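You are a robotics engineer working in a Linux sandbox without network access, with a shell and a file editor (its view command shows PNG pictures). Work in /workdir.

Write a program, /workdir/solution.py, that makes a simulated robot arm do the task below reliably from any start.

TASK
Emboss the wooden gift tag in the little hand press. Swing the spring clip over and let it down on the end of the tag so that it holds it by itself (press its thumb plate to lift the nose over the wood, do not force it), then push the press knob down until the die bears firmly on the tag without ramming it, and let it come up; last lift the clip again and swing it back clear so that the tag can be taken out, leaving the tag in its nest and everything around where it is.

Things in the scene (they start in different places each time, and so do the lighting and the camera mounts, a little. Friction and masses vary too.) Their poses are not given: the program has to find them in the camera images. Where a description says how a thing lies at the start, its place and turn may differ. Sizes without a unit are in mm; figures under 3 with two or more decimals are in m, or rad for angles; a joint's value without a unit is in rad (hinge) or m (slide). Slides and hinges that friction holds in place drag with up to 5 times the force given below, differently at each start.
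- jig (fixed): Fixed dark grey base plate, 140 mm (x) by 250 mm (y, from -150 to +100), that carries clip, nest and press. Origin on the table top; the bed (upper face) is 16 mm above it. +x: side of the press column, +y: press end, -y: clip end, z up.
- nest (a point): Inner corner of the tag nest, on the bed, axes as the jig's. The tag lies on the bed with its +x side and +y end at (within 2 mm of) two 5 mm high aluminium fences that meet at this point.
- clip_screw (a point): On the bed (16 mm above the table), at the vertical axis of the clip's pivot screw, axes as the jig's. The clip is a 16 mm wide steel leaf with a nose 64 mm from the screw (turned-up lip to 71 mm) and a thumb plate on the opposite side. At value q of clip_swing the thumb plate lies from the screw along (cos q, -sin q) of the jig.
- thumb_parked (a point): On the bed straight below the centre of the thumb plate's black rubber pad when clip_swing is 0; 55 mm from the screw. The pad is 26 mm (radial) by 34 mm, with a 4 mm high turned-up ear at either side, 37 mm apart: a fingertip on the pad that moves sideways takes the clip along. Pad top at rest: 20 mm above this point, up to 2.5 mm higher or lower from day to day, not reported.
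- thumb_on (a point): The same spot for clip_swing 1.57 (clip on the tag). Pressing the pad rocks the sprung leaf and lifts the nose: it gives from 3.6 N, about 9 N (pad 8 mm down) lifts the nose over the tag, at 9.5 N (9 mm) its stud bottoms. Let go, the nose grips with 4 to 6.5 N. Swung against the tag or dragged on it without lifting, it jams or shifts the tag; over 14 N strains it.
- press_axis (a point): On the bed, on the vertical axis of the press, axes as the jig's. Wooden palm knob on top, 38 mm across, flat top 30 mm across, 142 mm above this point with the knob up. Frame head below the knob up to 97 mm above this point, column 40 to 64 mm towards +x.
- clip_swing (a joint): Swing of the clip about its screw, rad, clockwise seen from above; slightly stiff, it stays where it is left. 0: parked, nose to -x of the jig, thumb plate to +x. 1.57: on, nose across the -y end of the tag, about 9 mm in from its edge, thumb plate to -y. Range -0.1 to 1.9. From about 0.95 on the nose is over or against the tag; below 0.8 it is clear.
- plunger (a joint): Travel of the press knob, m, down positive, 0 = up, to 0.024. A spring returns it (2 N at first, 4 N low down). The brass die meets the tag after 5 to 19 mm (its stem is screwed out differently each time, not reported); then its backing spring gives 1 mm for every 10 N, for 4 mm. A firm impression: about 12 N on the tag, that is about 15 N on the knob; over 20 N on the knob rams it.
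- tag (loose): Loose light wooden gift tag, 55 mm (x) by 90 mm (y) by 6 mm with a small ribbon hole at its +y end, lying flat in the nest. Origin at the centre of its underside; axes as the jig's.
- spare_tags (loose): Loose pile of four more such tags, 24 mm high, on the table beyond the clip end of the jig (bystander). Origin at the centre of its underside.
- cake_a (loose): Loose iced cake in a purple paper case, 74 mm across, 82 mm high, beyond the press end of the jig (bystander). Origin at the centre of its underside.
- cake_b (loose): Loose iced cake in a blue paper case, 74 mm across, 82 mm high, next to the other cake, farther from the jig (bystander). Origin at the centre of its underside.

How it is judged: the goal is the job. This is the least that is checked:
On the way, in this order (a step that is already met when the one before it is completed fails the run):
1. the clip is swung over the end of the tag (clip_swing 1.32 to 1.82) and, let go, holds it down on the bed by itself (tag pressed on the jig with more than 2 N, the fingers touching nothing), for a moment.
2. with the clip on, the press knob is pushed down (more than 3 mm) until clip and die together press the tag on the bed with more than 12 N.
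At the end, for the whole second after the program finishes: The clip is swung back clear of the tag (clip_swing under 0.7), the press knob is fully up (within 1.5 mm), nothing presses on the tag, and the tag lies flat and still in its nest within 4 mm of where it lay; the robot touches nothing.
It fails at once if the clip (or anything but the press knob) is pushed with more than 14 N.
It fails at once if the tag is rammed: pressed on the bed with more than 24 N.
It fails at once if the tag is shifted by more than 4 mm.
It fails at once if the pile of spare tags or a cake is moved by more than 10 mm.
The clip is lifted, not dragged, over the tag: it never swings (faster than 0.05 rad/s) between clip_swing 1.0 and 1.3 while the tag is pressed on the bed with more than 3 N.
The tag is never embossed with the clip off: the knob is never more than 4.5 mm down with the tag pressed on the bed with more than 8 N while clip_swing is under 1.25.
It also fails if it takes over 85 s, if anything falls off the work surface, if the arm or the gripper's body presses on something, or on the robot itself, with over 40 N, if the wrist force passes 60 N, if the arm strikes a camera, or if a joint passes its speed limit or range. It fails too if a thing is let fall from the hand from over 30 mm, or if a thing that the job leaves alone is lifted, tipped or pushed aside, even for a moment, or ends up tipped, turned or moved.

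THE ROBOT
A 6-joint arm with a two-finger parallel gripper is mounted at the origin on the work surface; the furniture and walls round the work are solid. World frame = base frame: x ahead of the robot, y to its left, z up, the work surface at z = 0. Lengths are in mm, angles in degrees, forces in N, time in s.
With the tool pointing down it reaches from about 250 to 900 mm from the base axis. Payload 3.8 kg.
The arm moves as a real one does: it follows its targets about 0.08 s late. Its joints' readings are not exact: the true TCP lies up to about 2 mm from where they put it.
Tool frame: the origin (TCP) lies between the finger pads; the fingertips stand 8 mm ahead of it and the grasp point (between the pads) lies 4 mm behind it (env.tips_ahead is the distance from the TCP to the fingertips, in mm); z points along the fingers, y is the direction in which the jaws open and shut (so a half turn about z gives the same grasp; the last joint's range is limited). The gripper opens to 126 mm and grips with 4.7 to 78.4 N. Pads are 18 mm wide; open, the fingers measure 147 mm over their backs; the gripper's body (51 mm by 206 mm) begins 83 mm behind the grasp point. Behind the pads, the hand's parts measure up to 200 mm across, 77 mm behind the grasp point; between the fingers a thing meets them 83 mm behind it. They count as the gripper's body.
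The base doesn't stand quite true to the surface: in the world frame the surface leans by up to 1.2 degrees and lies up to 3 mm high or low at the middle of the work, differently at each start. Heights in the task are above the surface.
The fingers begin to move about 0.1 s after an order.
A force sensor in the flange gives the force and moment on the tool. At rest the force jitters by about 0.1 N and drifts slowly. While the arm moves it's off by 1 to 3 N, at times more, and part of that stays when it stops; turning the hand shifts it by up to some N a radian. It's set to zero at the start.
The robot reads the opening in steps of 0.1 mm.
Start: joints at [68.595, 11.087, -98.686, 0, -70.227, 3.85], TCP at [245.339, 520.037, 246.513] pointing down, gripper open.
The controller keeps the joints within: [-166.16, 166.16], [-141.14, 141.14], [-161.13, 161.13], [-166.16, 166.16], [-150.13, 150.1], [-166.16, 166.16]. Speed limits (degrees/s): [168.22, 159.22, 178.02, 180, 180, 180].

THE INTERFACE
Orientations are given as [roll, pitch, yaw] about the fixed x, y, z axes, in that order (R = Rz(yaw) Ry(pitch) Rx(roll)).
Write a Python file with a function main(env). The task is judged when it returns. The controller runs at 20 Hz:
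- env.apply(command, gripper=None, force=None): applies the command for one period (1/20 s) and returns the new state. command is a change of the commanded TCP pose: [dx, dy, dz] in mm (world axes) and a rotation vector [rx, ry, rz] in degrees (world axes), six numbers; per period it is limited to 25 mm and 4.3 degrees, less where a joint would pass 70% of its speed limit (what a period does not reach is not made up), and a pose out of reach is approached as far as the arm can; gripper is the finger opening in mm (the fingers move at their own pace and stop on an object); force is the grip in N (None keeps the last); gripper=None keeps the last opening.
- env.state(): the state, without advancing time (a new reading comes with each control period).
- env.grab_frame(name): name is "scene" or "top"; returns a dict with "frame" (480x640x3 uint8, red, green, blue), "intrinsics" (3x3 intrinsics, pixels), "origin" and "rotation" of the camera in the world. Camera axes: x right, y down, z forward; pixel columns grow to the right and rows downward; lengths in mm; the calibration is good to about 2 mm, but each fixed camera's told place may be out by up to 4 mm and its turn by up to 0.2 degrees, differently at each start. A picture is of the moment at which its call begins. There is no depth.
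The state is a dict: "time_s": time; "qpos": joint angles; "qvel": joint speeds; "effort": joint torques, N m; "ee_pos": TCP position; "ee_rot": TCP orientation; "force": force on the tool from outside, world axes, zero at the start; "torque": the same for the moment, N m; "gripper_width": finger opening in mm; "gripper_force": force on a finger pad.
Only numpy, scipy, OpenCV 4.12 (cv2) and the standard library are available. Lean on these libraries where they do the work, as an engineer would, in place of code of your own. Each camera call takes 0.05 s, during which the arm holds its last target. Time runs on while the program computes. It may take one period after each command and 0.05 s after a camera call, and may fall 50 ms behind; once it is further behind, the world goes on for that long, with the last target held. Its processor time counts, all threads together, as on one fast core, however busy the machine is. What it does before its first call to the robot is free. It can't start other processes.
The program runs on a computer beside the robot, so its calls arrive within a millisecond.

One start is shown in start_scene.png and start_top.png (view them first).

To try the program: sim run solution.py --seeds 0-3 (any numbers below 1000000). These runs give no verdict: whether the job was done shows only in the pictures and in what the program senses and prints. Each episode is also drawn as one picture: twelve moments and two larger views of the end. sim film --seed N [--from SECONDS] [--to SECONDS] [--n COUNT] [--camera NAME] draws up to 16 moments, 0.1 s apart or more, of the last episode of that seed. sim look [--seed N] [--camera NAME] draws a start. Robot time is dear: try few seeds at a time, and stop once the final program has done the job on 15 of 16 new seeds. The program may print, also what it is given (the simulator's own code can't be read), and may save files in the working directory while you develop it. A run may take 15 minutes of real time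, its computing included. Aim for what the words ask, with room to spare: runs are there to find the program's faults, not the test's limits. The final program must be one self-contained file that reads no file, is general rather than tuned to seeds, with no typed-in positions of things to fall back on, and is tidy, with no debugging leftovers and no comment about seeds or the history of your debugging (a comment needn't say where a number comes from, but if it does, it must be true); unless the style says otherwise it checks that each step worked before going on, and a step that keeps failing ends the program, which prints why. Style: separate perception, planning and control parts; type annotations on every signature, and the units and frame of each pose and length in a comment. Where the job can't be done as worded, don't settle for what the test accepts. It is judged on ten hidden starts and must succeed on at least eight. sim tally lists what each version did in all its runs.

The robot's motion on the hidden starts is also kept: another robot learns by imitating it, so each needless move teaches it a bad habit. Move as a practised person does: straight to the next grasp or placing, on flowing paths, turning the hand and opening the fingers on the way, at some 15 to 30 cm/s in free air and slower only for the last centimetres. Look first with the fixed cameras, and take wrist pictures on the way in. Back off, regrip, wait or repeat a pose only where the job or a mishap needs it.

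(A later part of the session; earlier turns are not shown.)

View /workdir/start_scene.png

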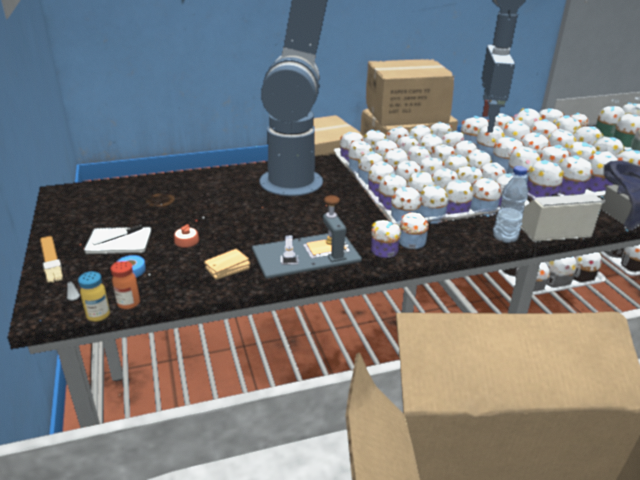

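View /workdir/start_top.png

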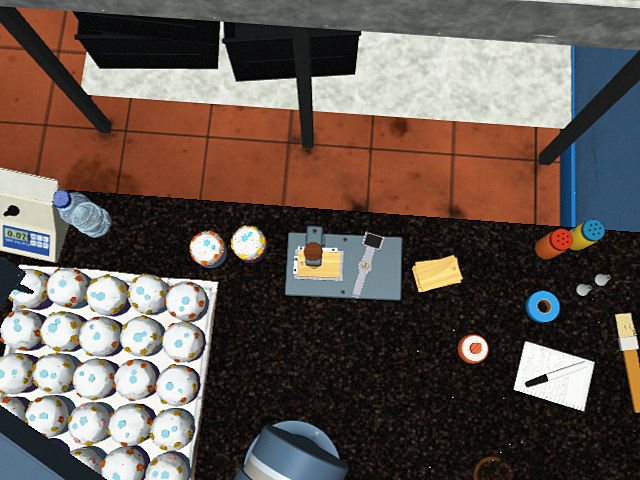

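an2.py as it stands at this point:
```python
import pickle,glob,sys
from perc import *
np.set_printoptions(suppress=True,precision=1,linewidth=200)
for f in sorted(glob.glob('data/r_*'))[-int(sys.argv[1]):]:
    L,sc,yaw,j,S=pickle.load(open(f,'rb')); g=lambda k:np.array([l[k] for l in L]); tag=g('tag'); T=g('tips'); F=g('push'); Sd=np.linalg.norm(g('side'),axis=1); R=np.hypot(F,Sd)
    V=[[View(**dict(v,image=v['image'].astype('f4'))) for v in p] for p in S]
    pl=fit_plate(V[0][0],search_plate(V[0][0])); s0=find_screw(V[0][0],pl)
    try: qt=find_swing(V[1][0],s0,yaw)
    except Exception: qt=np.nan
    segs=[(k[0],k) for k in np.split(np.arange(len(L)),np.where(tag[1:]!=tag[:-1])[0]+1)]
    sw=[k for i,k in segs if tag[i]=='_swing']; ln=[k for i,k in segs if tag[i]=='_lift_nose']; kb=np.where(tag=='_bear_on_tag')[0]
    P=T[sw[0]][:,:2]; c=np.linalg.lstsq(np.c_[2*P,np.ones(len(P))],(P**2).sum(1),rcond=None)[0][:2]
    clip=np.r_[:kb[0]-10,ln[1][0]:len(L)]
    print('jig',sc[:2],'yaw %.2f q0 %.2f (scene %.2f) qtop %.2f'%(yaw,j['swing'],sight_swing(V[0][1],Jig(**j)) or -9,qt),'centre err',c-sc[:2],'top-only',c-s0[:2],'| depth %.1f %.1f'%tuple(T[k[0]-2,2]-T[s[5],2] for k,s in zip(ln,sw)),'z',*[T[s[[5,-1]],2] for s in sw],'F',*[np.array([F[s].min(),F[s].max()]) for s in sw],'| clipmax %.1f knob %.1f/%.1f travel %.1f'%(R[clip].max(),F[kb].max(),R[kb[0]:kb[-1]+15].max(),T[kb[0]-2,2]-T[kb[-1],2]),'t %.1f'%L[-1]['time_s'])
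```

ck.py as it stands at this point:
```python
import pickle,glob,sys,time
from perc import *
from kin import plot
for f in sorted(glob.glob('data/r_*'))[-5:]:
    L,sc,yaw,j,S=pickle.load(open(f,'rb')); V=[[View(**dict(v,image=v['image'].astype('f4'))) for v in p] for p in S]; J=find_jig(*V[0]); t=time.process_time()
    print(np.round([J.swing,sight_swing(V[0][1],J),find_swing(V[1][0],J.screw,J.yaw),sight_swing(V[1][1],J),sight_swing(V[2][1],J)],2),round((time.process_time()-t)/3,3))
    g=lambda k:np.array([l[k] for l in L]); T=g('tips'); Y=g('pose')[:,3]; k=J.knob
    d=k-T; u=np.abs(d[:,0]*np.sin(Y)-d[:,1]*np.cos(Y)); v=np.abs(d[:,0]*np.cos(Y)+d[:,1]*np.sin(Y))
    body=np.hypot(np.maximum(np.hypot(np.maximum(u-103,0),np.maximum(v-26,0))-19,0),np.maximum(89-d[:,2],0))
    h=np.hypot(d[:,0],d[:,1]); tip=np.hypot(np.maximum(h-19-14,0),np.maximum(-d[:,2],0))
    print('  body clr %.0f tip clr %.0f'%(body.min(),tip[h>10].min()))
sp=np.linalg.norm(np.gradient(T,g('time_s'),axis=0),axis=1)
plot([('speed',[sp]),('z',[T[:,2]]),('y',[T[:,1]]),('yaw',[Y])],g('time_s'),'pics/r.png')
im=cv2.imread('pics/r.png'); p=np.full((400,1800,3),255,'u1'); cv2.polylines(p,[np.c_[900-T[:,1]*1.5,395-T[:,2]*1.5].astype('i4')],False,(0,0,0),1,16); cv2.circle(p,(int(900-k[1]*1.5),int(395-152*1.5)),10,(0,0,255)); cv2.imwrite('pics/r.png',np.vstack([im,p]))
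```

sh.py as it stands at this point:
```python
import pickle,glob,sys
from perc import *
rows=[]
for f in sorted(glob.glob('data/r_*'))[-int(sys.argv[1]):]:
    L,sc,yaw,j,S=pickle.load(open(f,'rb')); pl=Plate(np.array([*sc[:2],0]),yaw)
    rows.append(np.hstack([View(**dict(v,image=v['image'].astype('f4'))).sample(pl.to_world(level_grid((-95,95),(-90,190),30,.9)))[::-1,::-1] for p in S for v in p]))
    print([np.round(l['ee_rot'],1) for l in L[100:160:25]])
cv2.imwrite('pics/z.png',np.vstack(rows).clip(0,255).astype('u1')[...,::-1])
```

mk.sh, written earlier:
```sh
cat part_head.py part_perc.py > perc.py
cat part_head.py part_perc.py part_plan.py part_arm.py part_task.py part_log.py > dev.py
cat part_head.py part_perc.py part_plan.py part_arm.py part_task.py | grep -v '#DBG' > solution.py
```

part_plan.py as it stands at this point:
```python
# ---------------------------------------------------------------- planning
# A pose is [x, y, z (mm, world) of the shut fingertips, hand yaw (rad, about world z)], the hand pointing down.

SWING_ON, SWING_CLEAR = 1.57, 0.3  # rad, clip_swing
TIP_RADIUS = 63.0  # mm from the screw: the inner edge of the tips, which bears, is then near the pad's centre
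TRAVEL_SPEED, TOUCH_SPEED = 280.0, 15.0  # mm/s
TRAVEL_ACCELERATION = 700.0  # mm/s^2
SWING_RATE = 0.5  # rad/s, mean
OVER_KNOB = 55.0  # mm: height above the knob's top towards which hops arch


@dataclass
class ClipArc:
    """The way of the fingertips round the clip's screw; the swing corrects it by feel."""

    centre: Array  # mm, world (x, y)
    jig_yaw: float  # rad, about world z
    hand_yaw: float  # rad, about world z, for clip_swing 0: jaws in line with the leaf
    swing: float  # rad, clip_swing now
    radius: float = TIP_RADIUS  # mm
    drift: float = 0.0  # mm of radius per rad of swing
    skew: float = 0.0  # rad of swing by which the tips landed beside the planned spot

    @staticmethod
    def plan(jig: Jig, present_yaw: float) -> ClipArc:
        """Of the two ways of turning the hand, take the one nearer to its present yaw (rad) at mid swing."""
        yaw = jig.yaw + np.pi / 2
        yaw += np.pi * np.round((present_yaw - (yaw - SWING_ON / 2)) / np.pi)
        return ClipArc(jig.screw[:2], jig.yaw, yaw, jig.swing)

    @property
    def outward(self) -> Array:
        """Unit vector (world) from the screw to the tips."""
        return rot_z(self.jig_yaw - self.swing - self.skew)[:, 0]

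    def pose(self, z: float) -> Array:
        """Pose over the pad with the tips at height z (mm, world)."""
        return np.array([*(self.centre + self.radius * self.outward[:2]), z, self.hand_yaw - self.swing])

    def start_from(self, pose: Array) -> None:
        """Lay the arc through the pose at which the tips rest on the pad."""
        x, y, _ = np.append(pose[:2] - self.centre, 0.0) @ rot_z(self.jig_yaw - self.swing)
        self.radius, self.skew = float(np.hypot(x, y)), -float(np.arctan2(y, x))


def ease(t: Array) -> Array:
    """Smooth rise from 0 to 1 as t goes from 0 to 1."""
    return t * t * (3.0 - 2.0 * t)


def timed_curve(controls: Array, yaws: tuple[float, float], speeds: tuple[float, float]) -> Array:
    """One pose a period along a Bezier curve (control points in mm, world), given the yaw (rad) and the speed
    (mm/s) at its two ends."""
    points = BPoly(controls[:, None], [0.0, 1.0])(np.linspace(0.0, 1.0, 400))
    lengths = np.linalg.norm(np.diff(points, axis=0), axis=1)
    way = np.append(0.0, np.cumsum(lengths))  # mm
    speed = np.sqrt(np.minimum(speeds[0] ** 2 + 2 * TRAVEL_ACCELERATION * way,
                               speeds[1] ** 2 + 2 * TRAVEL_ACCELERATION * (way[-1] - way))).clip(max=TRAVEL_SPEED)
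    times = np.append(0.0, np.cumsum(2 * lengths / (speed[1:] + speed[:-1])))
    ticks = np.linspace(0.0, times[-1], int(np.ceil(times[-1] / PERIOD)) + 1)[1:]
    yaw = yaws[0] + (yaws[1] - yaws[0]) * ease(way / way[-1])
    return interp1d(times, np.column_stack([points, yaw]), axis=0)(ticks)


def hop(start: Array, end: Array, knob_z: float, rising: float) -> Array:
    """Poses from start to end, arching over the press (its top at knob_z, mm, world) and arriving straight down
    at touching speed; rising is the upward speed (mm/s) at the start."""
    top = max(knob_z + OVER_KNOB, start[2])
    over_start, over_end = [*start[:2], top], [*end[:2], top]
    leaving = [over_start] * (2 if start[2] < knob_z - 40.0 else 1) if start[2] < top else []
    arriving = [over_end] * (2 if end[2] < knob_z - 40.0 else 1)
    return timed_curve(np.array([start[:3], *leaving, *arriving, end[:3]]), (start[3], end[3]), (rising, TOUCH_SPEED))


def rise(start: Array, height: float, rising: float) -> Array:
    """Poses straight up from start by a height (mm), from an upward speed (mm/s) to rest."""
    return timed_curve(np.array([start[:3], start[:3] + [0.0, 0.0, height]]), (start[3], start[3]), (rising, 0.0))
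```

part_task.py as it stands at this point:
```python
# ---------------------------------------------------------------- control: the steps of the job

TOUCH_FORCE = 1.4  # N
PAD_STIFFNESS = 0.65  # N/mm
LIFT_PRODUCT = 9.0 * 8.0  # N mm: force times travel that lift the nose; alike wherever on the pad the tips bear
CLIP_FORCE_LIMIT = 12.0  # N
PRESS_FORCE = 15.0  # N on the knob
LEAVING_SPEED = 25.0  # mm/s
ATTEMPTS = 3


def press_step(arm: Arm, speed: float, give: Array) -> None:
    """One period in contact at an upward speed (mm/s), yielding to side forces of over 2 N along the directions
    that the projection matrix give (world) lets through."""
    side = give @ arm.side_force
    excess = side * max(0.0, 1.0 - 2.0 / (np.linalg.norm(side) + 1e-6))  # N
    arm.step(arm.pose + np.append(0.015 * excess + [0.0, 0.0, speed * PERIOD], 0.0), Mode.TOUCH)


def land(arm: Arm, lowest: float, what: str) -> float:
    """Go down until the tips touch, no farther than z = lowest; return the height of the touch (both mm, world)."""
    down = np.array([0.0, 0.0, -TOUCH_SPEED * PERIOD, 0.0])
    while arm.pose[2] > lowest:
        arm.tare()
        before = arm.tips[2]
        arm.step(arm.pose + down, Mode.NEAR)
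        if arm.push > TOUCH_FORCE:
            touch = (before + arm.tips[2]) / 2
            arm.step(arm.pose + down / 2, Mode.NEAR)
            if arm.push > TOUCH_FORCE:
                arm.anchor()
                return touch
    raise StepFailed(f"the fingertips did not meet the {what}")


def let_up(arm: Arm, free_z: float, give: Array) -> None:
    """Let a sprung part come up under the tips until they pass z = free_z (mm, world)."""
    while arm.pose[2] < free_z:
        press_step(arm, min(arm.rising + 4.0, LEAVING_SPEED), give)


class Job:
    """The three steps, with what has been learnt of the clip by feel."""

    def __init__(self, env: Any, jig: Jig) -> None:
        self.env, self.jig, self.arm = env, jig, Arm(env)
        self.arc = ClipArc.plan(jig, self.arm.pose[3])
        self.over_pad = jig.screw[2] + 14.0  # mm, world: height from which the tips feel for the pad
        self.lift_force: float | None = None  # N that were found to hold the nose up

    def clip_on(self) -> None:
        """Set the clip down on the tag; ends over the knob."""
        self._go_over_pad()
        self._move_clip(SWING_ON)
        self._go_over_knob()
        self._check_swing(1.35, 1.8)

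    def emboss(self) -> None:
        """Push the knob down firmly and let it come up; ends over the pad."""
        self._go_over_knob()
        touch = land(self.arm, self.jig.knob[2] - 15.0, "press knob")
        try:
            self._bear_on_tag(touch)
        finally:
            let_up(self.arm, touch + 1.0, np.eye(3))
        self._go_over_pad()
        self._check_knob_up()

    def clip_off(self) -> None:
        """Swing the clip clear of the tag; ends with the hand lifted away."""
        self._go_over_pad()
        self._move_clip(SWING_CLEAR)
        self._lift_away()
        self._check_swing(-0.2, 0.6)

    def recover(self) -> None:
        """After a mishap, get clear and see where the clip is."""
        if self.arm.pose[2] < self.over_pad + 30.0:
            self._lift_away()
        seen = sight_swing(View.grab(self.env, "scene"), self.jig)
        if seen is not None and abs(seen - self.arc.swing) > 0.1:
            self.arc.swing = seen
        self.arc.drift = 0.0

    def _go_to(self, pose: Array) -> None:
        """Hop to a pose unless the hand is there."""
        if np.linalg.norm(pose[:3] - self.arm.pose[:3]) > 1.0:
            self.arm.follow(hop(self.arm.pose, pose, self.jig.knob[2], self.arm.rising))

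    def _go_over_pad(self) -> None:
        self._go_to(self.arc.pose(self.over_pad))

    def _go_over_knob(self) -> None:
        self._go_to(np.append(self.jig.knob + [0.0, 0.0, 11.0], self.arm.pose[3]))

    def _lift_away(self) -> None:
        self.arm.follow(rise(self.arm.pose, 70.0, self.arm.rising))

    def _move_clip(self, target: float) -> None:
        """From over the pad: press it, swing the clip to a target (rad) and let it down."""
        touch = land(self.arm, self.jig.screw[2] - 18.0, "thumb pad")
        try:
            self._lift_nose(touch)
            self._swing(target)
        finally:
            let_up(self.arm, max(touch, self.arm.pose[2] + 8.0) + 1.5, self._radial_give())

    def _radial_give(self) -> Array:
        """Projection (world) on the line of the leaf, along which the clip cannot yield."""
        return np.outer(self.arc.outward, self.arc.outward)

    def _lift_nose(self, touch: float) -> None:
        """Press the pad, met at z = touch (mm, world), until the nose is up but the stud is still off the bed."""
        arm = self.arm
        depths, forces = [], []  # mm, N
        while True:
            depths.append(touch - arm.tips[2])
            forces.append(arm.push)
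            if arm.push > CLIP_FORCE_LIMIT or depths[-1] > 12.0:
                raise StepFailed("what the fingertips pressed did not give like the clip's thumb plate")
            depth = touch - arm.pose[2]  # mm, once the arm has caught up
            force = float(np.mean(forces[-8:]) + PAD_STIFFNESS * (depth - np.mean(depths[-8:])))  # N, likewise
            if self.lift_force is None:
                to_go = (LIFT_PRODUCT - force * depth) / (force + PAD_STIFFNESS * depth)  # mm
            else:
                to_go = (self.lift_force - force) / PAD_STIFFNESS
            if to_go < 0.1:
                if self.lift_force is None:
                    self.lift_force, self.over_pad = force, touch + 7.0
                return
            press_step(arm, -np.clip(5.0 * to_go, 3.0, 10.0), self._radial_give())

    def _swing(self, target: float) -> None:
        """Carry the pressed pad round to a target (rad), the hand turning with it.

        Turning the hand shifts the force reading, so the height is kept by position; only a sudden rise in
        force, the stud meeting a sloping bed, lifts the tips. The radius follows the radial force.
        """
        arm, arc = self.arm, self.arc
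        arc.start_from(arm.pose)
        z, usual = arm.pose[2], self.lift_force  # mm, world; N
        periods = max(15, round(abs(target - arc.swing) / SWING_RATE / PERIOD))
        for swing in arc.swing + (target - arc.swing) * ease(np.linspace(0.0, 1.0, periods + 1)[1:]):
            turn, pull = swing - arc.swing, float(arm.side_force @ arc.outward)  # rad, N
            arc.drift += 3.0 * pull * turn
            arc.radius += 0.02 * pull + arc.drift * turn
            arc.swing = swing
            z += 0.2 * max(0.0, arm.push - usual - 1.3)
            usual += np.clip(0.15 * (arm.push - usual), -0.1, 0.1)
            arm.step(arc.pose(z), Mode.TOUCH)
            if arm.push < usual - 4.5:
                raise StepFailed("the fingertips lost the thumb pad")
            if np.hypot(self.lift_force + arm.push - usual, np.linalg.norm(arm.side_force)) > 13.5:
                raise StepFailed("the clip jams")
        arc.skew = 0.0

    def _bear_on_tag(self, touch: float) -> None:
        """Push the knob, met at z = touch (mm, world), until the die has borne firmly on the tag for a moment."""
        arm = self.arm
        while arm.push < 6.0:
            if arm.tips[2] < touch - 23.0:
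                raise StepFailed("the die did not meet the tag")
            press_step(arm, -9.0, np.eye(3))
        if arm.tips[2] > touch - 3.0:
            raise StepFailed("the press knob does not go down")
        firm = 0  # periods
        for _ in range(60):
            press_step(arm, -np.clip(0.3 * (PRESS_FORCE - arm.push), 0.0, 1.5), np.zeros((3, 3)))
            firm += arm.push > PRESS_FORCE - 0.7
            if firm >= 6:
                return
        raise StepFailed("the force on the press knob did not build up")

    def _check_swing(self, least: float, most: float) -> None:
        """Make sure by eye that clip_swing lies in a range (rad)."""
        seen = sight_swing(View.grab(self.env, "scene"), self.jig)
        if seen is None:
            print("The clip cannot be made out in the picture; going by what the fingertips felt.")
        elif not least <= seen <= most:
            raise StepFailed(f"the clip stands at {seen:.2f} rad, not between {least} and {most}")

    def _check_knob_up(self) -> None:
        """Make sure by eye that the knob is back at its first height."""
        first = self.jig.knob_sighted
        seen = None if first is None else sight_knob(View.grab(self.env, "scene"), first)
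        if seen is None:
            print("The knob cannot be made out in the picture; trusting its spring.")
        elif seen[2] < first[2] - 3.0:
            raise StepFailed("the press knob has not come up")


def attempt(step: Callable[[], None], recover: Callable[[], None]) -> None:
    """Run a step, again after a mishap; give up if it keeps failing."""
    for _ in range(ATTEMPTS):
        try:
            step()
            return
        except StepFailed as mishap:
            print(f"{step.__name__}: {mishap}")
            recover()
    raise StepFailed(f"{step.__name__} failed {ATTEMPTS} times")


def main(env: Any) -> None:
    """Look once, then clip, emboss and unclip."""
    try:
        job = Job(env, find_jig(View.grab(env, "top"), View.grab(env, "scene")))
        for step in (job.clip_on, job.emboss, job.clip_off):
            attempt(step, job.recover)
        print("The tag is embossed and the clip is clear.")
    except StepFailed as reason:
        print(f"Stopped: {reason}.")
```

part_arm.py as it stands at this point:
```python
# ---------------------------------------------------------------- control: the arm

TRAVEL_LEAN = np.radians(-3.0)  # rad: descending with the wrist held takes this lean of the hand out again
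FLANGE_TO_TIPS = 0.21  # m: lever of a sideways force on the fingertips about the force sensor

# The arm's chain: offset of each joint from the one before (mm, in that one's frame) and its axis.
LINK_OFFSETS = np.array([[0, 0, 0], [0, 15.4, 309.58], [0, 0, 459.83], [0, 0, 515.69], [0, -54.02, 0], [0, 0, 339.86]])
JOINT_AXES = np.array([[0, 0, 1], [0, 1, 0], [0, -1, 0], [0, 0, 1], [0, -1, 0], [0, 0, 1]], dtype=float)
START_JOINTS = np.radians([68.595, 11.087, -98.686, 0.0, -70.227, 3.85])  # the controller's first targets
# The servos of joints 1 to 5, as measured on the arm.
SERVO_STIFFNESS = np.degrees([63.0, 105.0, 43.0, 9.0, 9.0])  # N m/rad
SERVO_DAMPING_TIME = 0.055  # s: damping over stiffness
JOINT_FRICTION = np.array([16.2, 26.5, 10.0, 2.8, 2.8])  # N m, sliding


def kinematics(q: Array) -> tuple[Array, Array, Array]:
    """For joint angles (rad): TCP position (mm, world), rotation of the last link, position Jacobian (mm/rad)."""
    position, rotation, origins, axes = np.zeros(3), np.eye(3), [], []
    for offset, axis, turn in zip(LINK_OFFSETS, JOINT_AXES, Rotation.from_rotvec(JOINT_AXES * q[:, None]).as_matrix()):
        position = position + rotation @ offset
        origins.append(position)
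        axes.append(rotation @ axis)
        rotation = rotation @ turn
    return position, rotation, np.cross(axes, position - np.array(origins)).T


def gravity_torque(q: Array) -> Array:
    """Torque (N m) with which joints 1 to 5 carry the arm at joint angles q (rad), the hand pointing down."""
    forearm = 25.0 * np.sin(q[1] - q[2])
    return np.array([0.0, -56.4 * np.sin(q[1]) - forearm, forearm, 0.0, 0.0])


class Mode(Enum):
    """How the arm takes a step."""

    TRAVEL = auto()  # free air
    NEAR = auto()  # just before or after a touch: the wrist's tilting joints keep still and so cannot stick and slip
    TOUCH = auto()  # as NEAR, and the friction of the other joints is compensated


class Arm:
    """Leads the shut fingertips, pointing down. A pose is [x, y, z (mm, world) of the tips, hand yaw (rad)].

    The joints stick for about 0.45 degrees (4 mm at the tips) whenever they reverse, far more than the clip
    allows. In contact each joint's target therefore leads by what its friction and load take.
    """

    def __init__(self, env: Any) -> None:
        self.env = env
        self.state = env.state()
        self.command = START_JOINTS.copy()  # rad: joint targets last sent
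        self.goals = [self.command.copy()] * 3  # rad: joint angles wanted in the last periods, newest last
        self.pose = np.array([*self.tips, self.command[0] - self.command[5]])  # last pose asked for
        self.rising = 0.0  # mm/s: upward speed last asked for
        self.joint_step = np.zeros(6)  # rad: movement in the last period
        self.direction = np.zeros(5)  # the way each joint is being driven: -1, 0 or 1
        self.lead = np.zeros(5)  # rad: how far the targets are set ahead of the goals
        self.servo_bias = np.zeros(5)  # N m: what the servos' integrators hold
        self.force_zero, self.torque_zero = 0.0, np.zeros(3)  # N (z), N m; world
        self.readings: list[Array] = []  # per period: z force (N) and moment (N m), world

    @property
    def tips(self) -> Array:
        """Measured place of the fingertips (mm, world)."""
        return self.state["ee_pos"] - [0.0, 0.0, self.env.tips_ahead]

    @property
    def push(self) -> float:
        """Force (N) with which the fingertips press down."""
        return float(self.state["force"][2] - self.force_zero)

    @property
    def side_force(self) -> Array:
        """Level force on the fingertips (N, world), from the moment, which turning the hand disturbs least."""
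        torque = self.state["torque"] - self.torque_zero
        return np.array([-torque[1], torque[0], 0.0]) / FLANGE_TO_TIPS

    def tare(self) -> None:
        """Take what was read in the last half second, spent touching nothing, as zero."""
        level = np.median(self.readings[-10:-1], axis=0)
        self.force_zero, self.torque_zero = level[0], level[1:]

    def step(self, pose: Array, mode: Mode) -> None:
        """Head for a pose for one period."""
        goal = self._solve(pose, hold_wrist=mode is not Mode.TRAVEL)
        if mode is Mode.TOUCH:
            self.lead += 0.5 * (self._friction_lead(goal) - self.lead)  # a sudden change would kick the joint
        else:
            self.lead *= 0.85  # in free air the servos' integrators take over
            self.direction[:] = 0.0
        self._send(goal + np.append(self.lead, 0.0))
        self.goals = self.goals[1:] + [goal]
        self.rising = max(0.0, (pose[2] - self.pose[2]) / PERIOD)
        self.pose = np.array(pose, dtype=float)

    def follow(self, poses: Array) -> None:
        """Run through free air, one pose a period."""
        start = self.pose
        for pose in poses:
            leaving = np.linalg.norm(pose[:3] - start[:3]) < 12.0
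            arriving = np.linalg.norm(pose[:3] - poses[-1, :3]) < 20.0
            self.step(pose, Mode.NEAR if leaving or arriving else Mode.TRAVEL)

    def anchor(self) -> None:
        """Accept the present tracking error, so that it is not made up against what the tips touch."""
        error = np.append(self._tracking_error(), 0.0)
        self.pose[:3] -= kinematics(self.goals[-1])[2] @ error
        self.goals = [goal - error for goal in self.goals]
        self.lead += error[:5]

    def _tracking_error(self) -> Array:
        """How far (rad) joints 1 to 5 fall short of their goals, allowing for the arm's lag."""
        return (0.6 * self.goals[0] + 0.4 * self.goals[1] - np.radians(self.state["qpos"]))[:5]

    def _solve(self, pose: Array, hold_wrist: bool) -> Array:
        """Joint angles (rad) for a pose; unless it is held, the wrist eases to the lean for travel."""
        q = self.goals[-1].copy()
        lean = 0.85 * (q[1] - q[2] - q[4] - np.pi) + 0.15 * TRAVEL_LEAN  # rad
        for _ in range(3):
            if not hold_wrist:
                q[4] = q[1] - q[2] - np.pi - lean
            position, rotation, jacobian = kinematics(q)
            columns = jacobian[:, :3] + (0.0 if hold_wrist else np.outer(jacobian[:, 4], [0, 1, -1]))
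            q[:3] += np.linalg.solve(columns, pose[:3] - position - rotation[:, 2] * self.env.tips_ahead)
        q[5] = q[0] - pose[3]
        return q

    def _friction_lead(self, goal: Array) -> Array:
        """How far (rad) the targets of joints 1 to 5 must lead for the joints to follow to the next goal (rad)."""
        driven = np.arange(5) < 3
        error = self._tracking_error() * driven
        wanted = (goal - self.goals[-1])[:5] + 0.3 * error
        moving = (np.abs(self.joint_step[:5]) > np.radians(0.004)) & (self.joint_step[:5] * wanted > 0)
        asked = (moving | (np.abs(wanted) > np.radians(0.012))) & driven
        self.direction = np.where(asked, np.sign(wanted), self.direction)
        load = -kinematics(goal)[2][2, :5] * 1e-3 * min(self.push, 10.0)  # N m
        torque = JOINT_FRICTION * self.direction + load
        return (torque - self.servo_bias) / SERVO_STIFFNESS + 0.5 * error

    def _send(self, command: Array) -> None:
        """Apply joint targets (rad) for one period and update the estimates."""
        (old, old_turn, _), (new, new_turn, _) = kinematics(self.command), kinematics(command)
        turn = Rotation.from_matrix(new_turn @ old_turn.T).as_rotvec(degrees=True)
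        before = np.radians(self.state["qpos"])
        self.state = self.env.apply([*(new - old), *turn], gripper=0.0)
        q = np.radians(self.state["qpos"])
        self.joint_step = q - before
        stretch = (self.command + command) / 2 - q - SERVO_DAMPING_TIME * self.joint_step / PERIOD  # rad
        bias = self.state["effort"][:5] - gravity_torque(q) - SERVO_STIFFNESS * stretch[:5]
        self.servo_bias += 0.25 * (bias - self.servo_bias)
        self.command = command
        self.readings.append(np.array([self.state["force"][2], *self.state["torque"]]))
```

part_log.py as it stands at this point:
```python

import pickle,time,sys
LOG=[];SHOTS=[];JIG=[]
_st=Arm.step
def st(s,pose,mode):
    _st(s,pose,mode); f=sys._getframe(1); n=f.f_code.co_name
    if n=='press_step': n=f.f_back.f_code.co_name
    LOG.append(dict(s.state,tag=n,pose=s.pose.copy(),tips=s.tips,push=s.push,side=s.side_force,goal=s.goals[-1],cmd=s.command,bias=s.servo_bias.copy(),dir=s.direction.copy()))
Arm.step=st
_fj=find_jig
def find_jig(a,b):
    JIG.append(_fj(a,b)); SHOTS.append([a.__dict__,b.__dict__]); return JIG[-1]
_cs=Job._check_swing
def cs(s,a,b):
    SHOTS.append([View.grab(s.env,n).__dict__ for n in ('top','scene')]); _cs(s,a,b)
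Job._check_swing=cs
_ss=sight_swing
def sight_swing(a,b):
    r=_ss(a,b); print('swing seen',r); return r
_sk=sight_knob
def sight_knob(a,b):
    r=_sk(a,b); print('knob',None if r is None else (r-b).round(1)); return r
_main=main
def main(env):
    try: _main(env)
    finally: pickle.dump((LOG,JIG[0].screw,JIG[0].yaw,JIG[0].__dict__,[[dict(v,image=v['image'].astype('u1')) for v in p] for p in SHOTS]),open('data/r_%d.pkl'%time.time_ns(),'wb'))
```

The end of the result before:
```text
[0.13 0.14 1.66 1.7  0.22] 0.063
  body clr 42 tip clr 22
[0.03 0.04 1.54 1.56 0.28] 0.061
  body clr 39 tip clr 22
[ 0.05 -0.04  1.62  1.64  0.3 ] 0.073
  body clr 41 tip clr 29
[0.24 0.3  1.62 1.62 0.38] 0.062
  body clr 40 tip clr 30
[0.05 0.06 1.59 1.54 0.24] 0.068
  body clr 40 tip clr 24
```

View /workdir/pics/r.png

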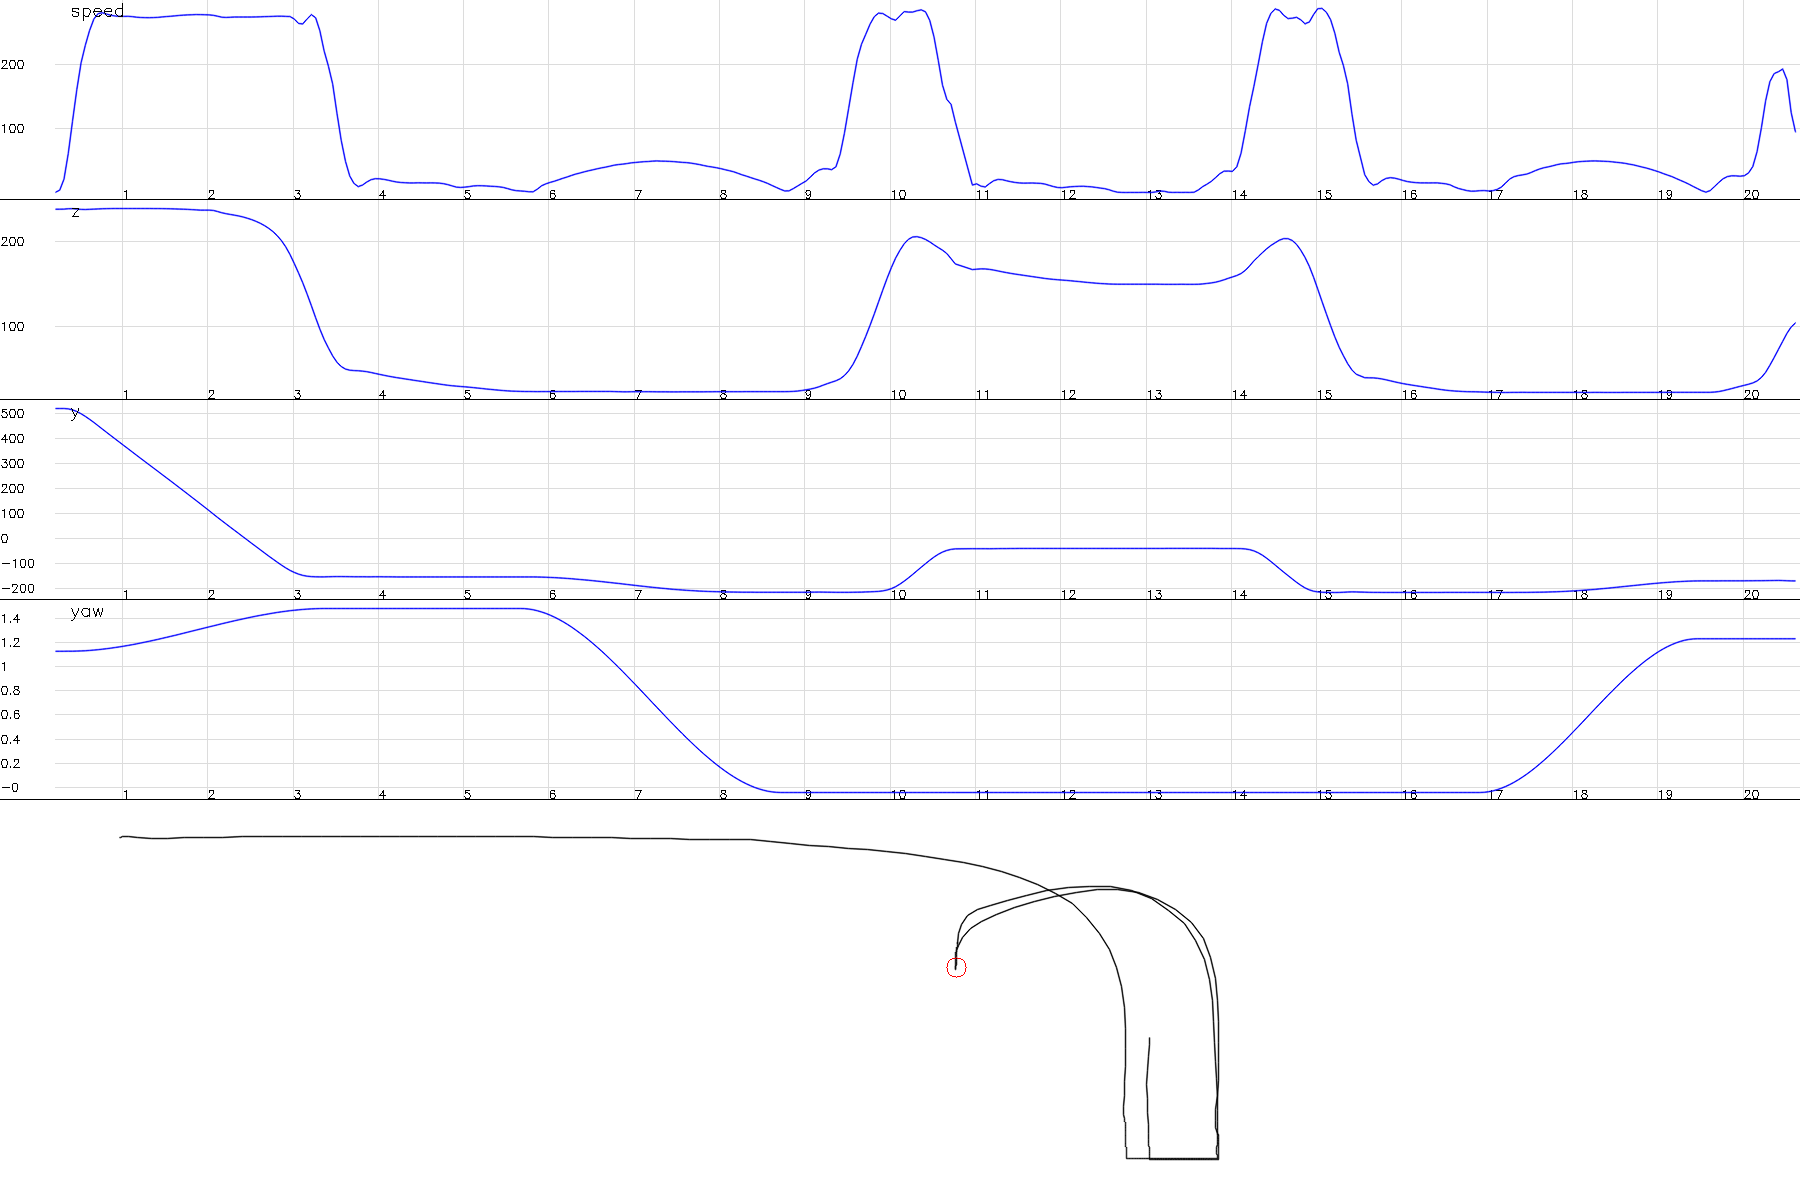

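```bash
cd /workdir; python3 - <<'E'
s=open('part_plan.py').read()
a=s.index("    leaving = [over_start]"); b=s.index("def rise")
s=s[:a]+'''    controls = np.array([start[:3], over_start if start[2] < top else over_end, over_end, end[:3]])
    return timed_curve(controls, (start[3], end[3]), (rising, TOUCH_SPEED))


'''+s[b:]
s=s.replace('''    def start_from(''','''    def correct(self, seen: float) -> None:
        """Take in the clip_swing (rad) seen in a picture. A small difference is an error of the plan, and the pad
        is still where the tips left it; a large one means that the clip is somewhere else."""
        if abs(seen - self.swing) < 0.3:
            self.jig_yaw += seen - self.swing
            self.hand_yaw += seen - self.swing
        else:
            self.radius = TIP_RADIUS
        self.swing = seen

    def start_from(''')
open('part_plan.py','w').write(s)
s=open('part_task.py').read()
s=s.replace('''        if seen is not None and abs(seen - self.arc.swing) > 0.1:
            self.arc.swing = seen
        self.arc.drift = 0.0
''','''        if seen is not None:
            self.arc.correct(seen)
        self.arc.drift = self.arc.skew = 0.0
''').replace("_check_swing(1.35, 1.8)","_check_swing(1.34, 1.8)")
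s=s.replace('''not between {least} and {most}")
''','''not between {least} and {most}")
        else:
            print(f"The clip stands at {seen:.2f} rad.")
''')
s=s.replace('''max(touch, self.arm.pose[2] + 8.0) + 1.5, self._radial_give())
''','''max(touch, self.arm.pose[2] + 8.0) + 1.5, self._radial_give())
        print(f"Clip swung with {self.lift_force:.1f} N on its pad, {self.arm.peak_force:.1f} N at most.")
''')
s=s.replace('''            let_up(self.arm, touch + 1.0, np.eye(3))
''','''            let_up(self.arm, touch + 1.0, np.eye(3))
        print(f"Knob pushed {travel:.1f} mm down with {PRESS_FORCE:.0f} N, {self.arm.peak_force:.1f} N at most.")
''').replace("            self._bear_on_tag(touch)","            travel = self._bear_on_tag(touch)")
s=s.replace('''touch: float) -> None:
        """Push the knob, met at z = touch (mm, world), until the die has borne firmly on the tag for a moment."""''','''touch: float) -> float:
        """Push the knob, met at z = touch (mm, world), until the die has borne firmly on the tag for a moment;
        return the knob's travel (mm)."""''').replace("            if firm >= 6:\n                return\n","            if firm >= 6:\n                return touch - arm.tips[2]\n")
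s=s.replace('''    def _go_over_pad(self) -> None:
''','''    def _go_over_pad(self) -> None:
        """Hop to just above the thumb pad."""
''').replace('''    def _go_over_knob(self) -> None:
''','''    def _go_over_knob(self) -> None:
        """Hop to just above the knob, without turning the hand."""
''').replace('''    def _lift_away(self) -> None:
''','''    def _lift_away(self) -> None:
        """Lift the hand well clear of the clip."""
''')
open('part_task.py','w').write(s)
s=open('part_arm.py').read()
s=s.replace("        self.readings: list","        self.peak_force = 0.0  # N: largest force on the tips since the last tare\n        self.readings: list")
s=s.replace("level[0], level[1:]\n","level[0], level[1:]\n        self.peak_force = 0.0\n")
s=s.replace("        self.command = command\n","        self.command = command\n        self.peak_force = max(self.peak_force, float(np.hypot(self.push, np.linalg.norm(self.side_force))))\n")
open('part_arm.py','w').write(s)
E
sed -i "/^_ss=/,/^_main=main/{/^_main=main/!d}" part_log.py; sed -i '/#DBG/d' part_perc.py; sh mk.sh
for s in 10 11 12 13 14; do sim run dev.py --seeds $s | grep -v -e drawn -e '1 run' -e printed; done; python3 an2.py 5; python3 ck.py | grep clr; python3 sh.py 5 >/dev/null
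sed 's/    JIG.append(_fj(a,b));/    JIG.append(_fj(a,b)); JIG[-1].swing+=.65;/' dev.py > fault.py; sim run fault.py --seeds 15
```

View /workdir/pics/z.png

```text
seed 10: ran (21.96 s, 0.06 s of it while the program computed)
  peaks (forces smoothed over 0.04 s; joint_speed as a share of its limit): {'wrist_N': 22.25, 'joint_speed': 0.24}
    Clip swung with 8.5 N on its pad, 10.1 N at most.
    The clip stands at 1.62 rad.
    Knob pushed 16.4 mm down with 15 N, 23.2 N at most.
    Clip swung with 8.5 N on its pad, 9.3 N at most.
    The clip stands at 0.26 rad.
    The tag is embossed and the clip is clear.
seed 11: ran (21.97 s, 0.07 s of it while the program computed)
  peaks (forces smoothed over 0.04 s; joint_speed as a share of its limit): {'wrist_N': 26.02, 'joint_speed': 0.24}
    Clip swung with 9.5 N on its pad, 11.4 N at most.
    The clip stands at 1.60 rad.
    Knob pushed 16.0 mm down with 15 N, 26.6 N at most.
    Clip swung with 9.5 N on its pad, 11.2 N at most.
    The clip stands at 0.26 rad.
    The tag is embossed and the clip is clear.
seed 12: ran (20.7 s, 0.05 s of it while the program computed)
  peaks (forces smoothed over 0.04 s; joint_speed as a share of its limit): {'wrist_N': 15.23, 'joint_speed': 0.24}
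    Clip swung with 8.6 N on its pad, 10.3 N at most.
    The clip stands at 1.70 rad.
    Knob pushed 11.3 mm down with 15 N, 16.1 N at most.
    Clip swung with 8.6 N on its pad, 10.7 N at most.
    The clip stands at 0.32 rad.
    The tag is embossed and the clip is clear.
seed 13: ran (20.99 s, 0.09 s of it while the program computed)
  peaks (forces smoothed over 0.04 s; joint_speed as a share of its limit): {'wrist_N': 16.71, 'joint_speed': 0.23}
    Clip swung with 8.0 N on its pad, 9.3 N at most.
    The clip stands at 1.60 rad.
    Knob pushed 10.4 mm down with 15 N, 16.4 N at most.
    Clip swung with 8.0 N on its pad, 8.9 N at most.
    The clip stands at 0.28 rad.
    The tag is embossed and the clip is clear.
seed 14: ran (20.95 s, 0.05 s of it while the program computed)
  peaks (forces smoothed over 0.04 s; joint_speed as a share of its limit): {'wrist_N': 16.37, 'joint_speed': 0.27}
    Clip swung with 8.9 N on its pad, 11.4 N at most.
    The clip stands at 1.70 rad.
    Knob pushed 9.6 mm down with 15 N, 16.5 N at most.
    Clip swung with 8.9 N on its pad, 11.0 N at most.
    The clip stands at 0.32 rad.
    The tag is embossed and the clip is clear.
jig [ 466.7 -166.2] yaw -0.10 q0 0.13 (scene 0.14) qtop 1.61 centre err [ 1.1 -2.7] top-only [ 1.1 -2.7] | depth 7.9 4.6 z [28.6 28.6] [29.3 29.5] F [7.1 9.8] [6.4 9. ] | clipmax 10.1 knob 20.9/23.2 travel 16.1 t 20.5
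jig [ 423.8 -198.3] yaw -0.14 q0 0.31 (scene 0.30) qtop 1.65 centre err [ 8.3 -3.3] top-only [ 8.3 -3.3] | depth 7.1 2.7 z [25.4 25.4] [24.5 24.7] F [ 7.8 10.2] [ 8.8 10.7] | clipmax 11.4 knob 24.5/26.6 travel 15.6 t 20.5
jig [444.9 -17.5] yaw -0.09 q0 0.14 (scene 0.16) qtop 1.64 centre err [ 2.4 -3.3] top-only [ 2.4 -3.3] | depth 7.8 4.9 z [31. 31.] [30.5 30.6] F [7.2 9.9] [7.8 9.4] | clipmax 10.7 knob 15.4/16.1 travel 11.0 t 19.2
jig [420.2 -70.3] yaw -0.15 q0 0.33 (scene 0.32) qtop 1.57 centre err [-4.8 -2.1] top-only [-4.8 -2.1] | depth 8.5 5.1 z [27.7 27.8] [28.4 28.6] F [6.7 8.5] [6.4 8.8] | clipmax 9.3 knob 15.2/16.4 travel 10.1 t 19.5
jig [424.9 -70.9] yaw -0.03 q0 0.06 (scene -0.00) qtop 1.69 centre err [ 2.8 -5.7] top-only [ 2.8 -5.7] | depth 7.6 5.8 z [30.1 30.2] [29.3 29.5] F [7.4 9.2] [ 8. 10.] | clipmax 11.4 knob 15.9/16.5 travel 9.2 t 19.5
  body clr 41 tip clr 27
  body clr 40 tip clr 24
  body clr 43 tip clr 26
  body clr 43 tip clr 25
  body clr 45 tip clr 26
seed 15: ran (25.41 s, 0.06 s of it while the program computed)
  peaks (forces smoothed over 0.04 s; joint_speed as a share of its limit): {'wrist_N': 16.36, 'joint_speed': 0.31}
  printed:
    clip_on: the fingertips did not meet the thumb pad
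    Clip swung with 8.5 N on its pad, 9.3 N at most.
    The clip stands at 1.60 rad.
    Knob pushed 10.9 mm down with 15 N, 16.4 N at most.
    Clip swung with 8.5 N on its pad, 10.0 N at most.
    The clip stands at 0.24 rad.
    The tag is embossed and the clip is clear.
seed 15 drawn, picture: /workdir/pics/film_29_15.png
1 run
```

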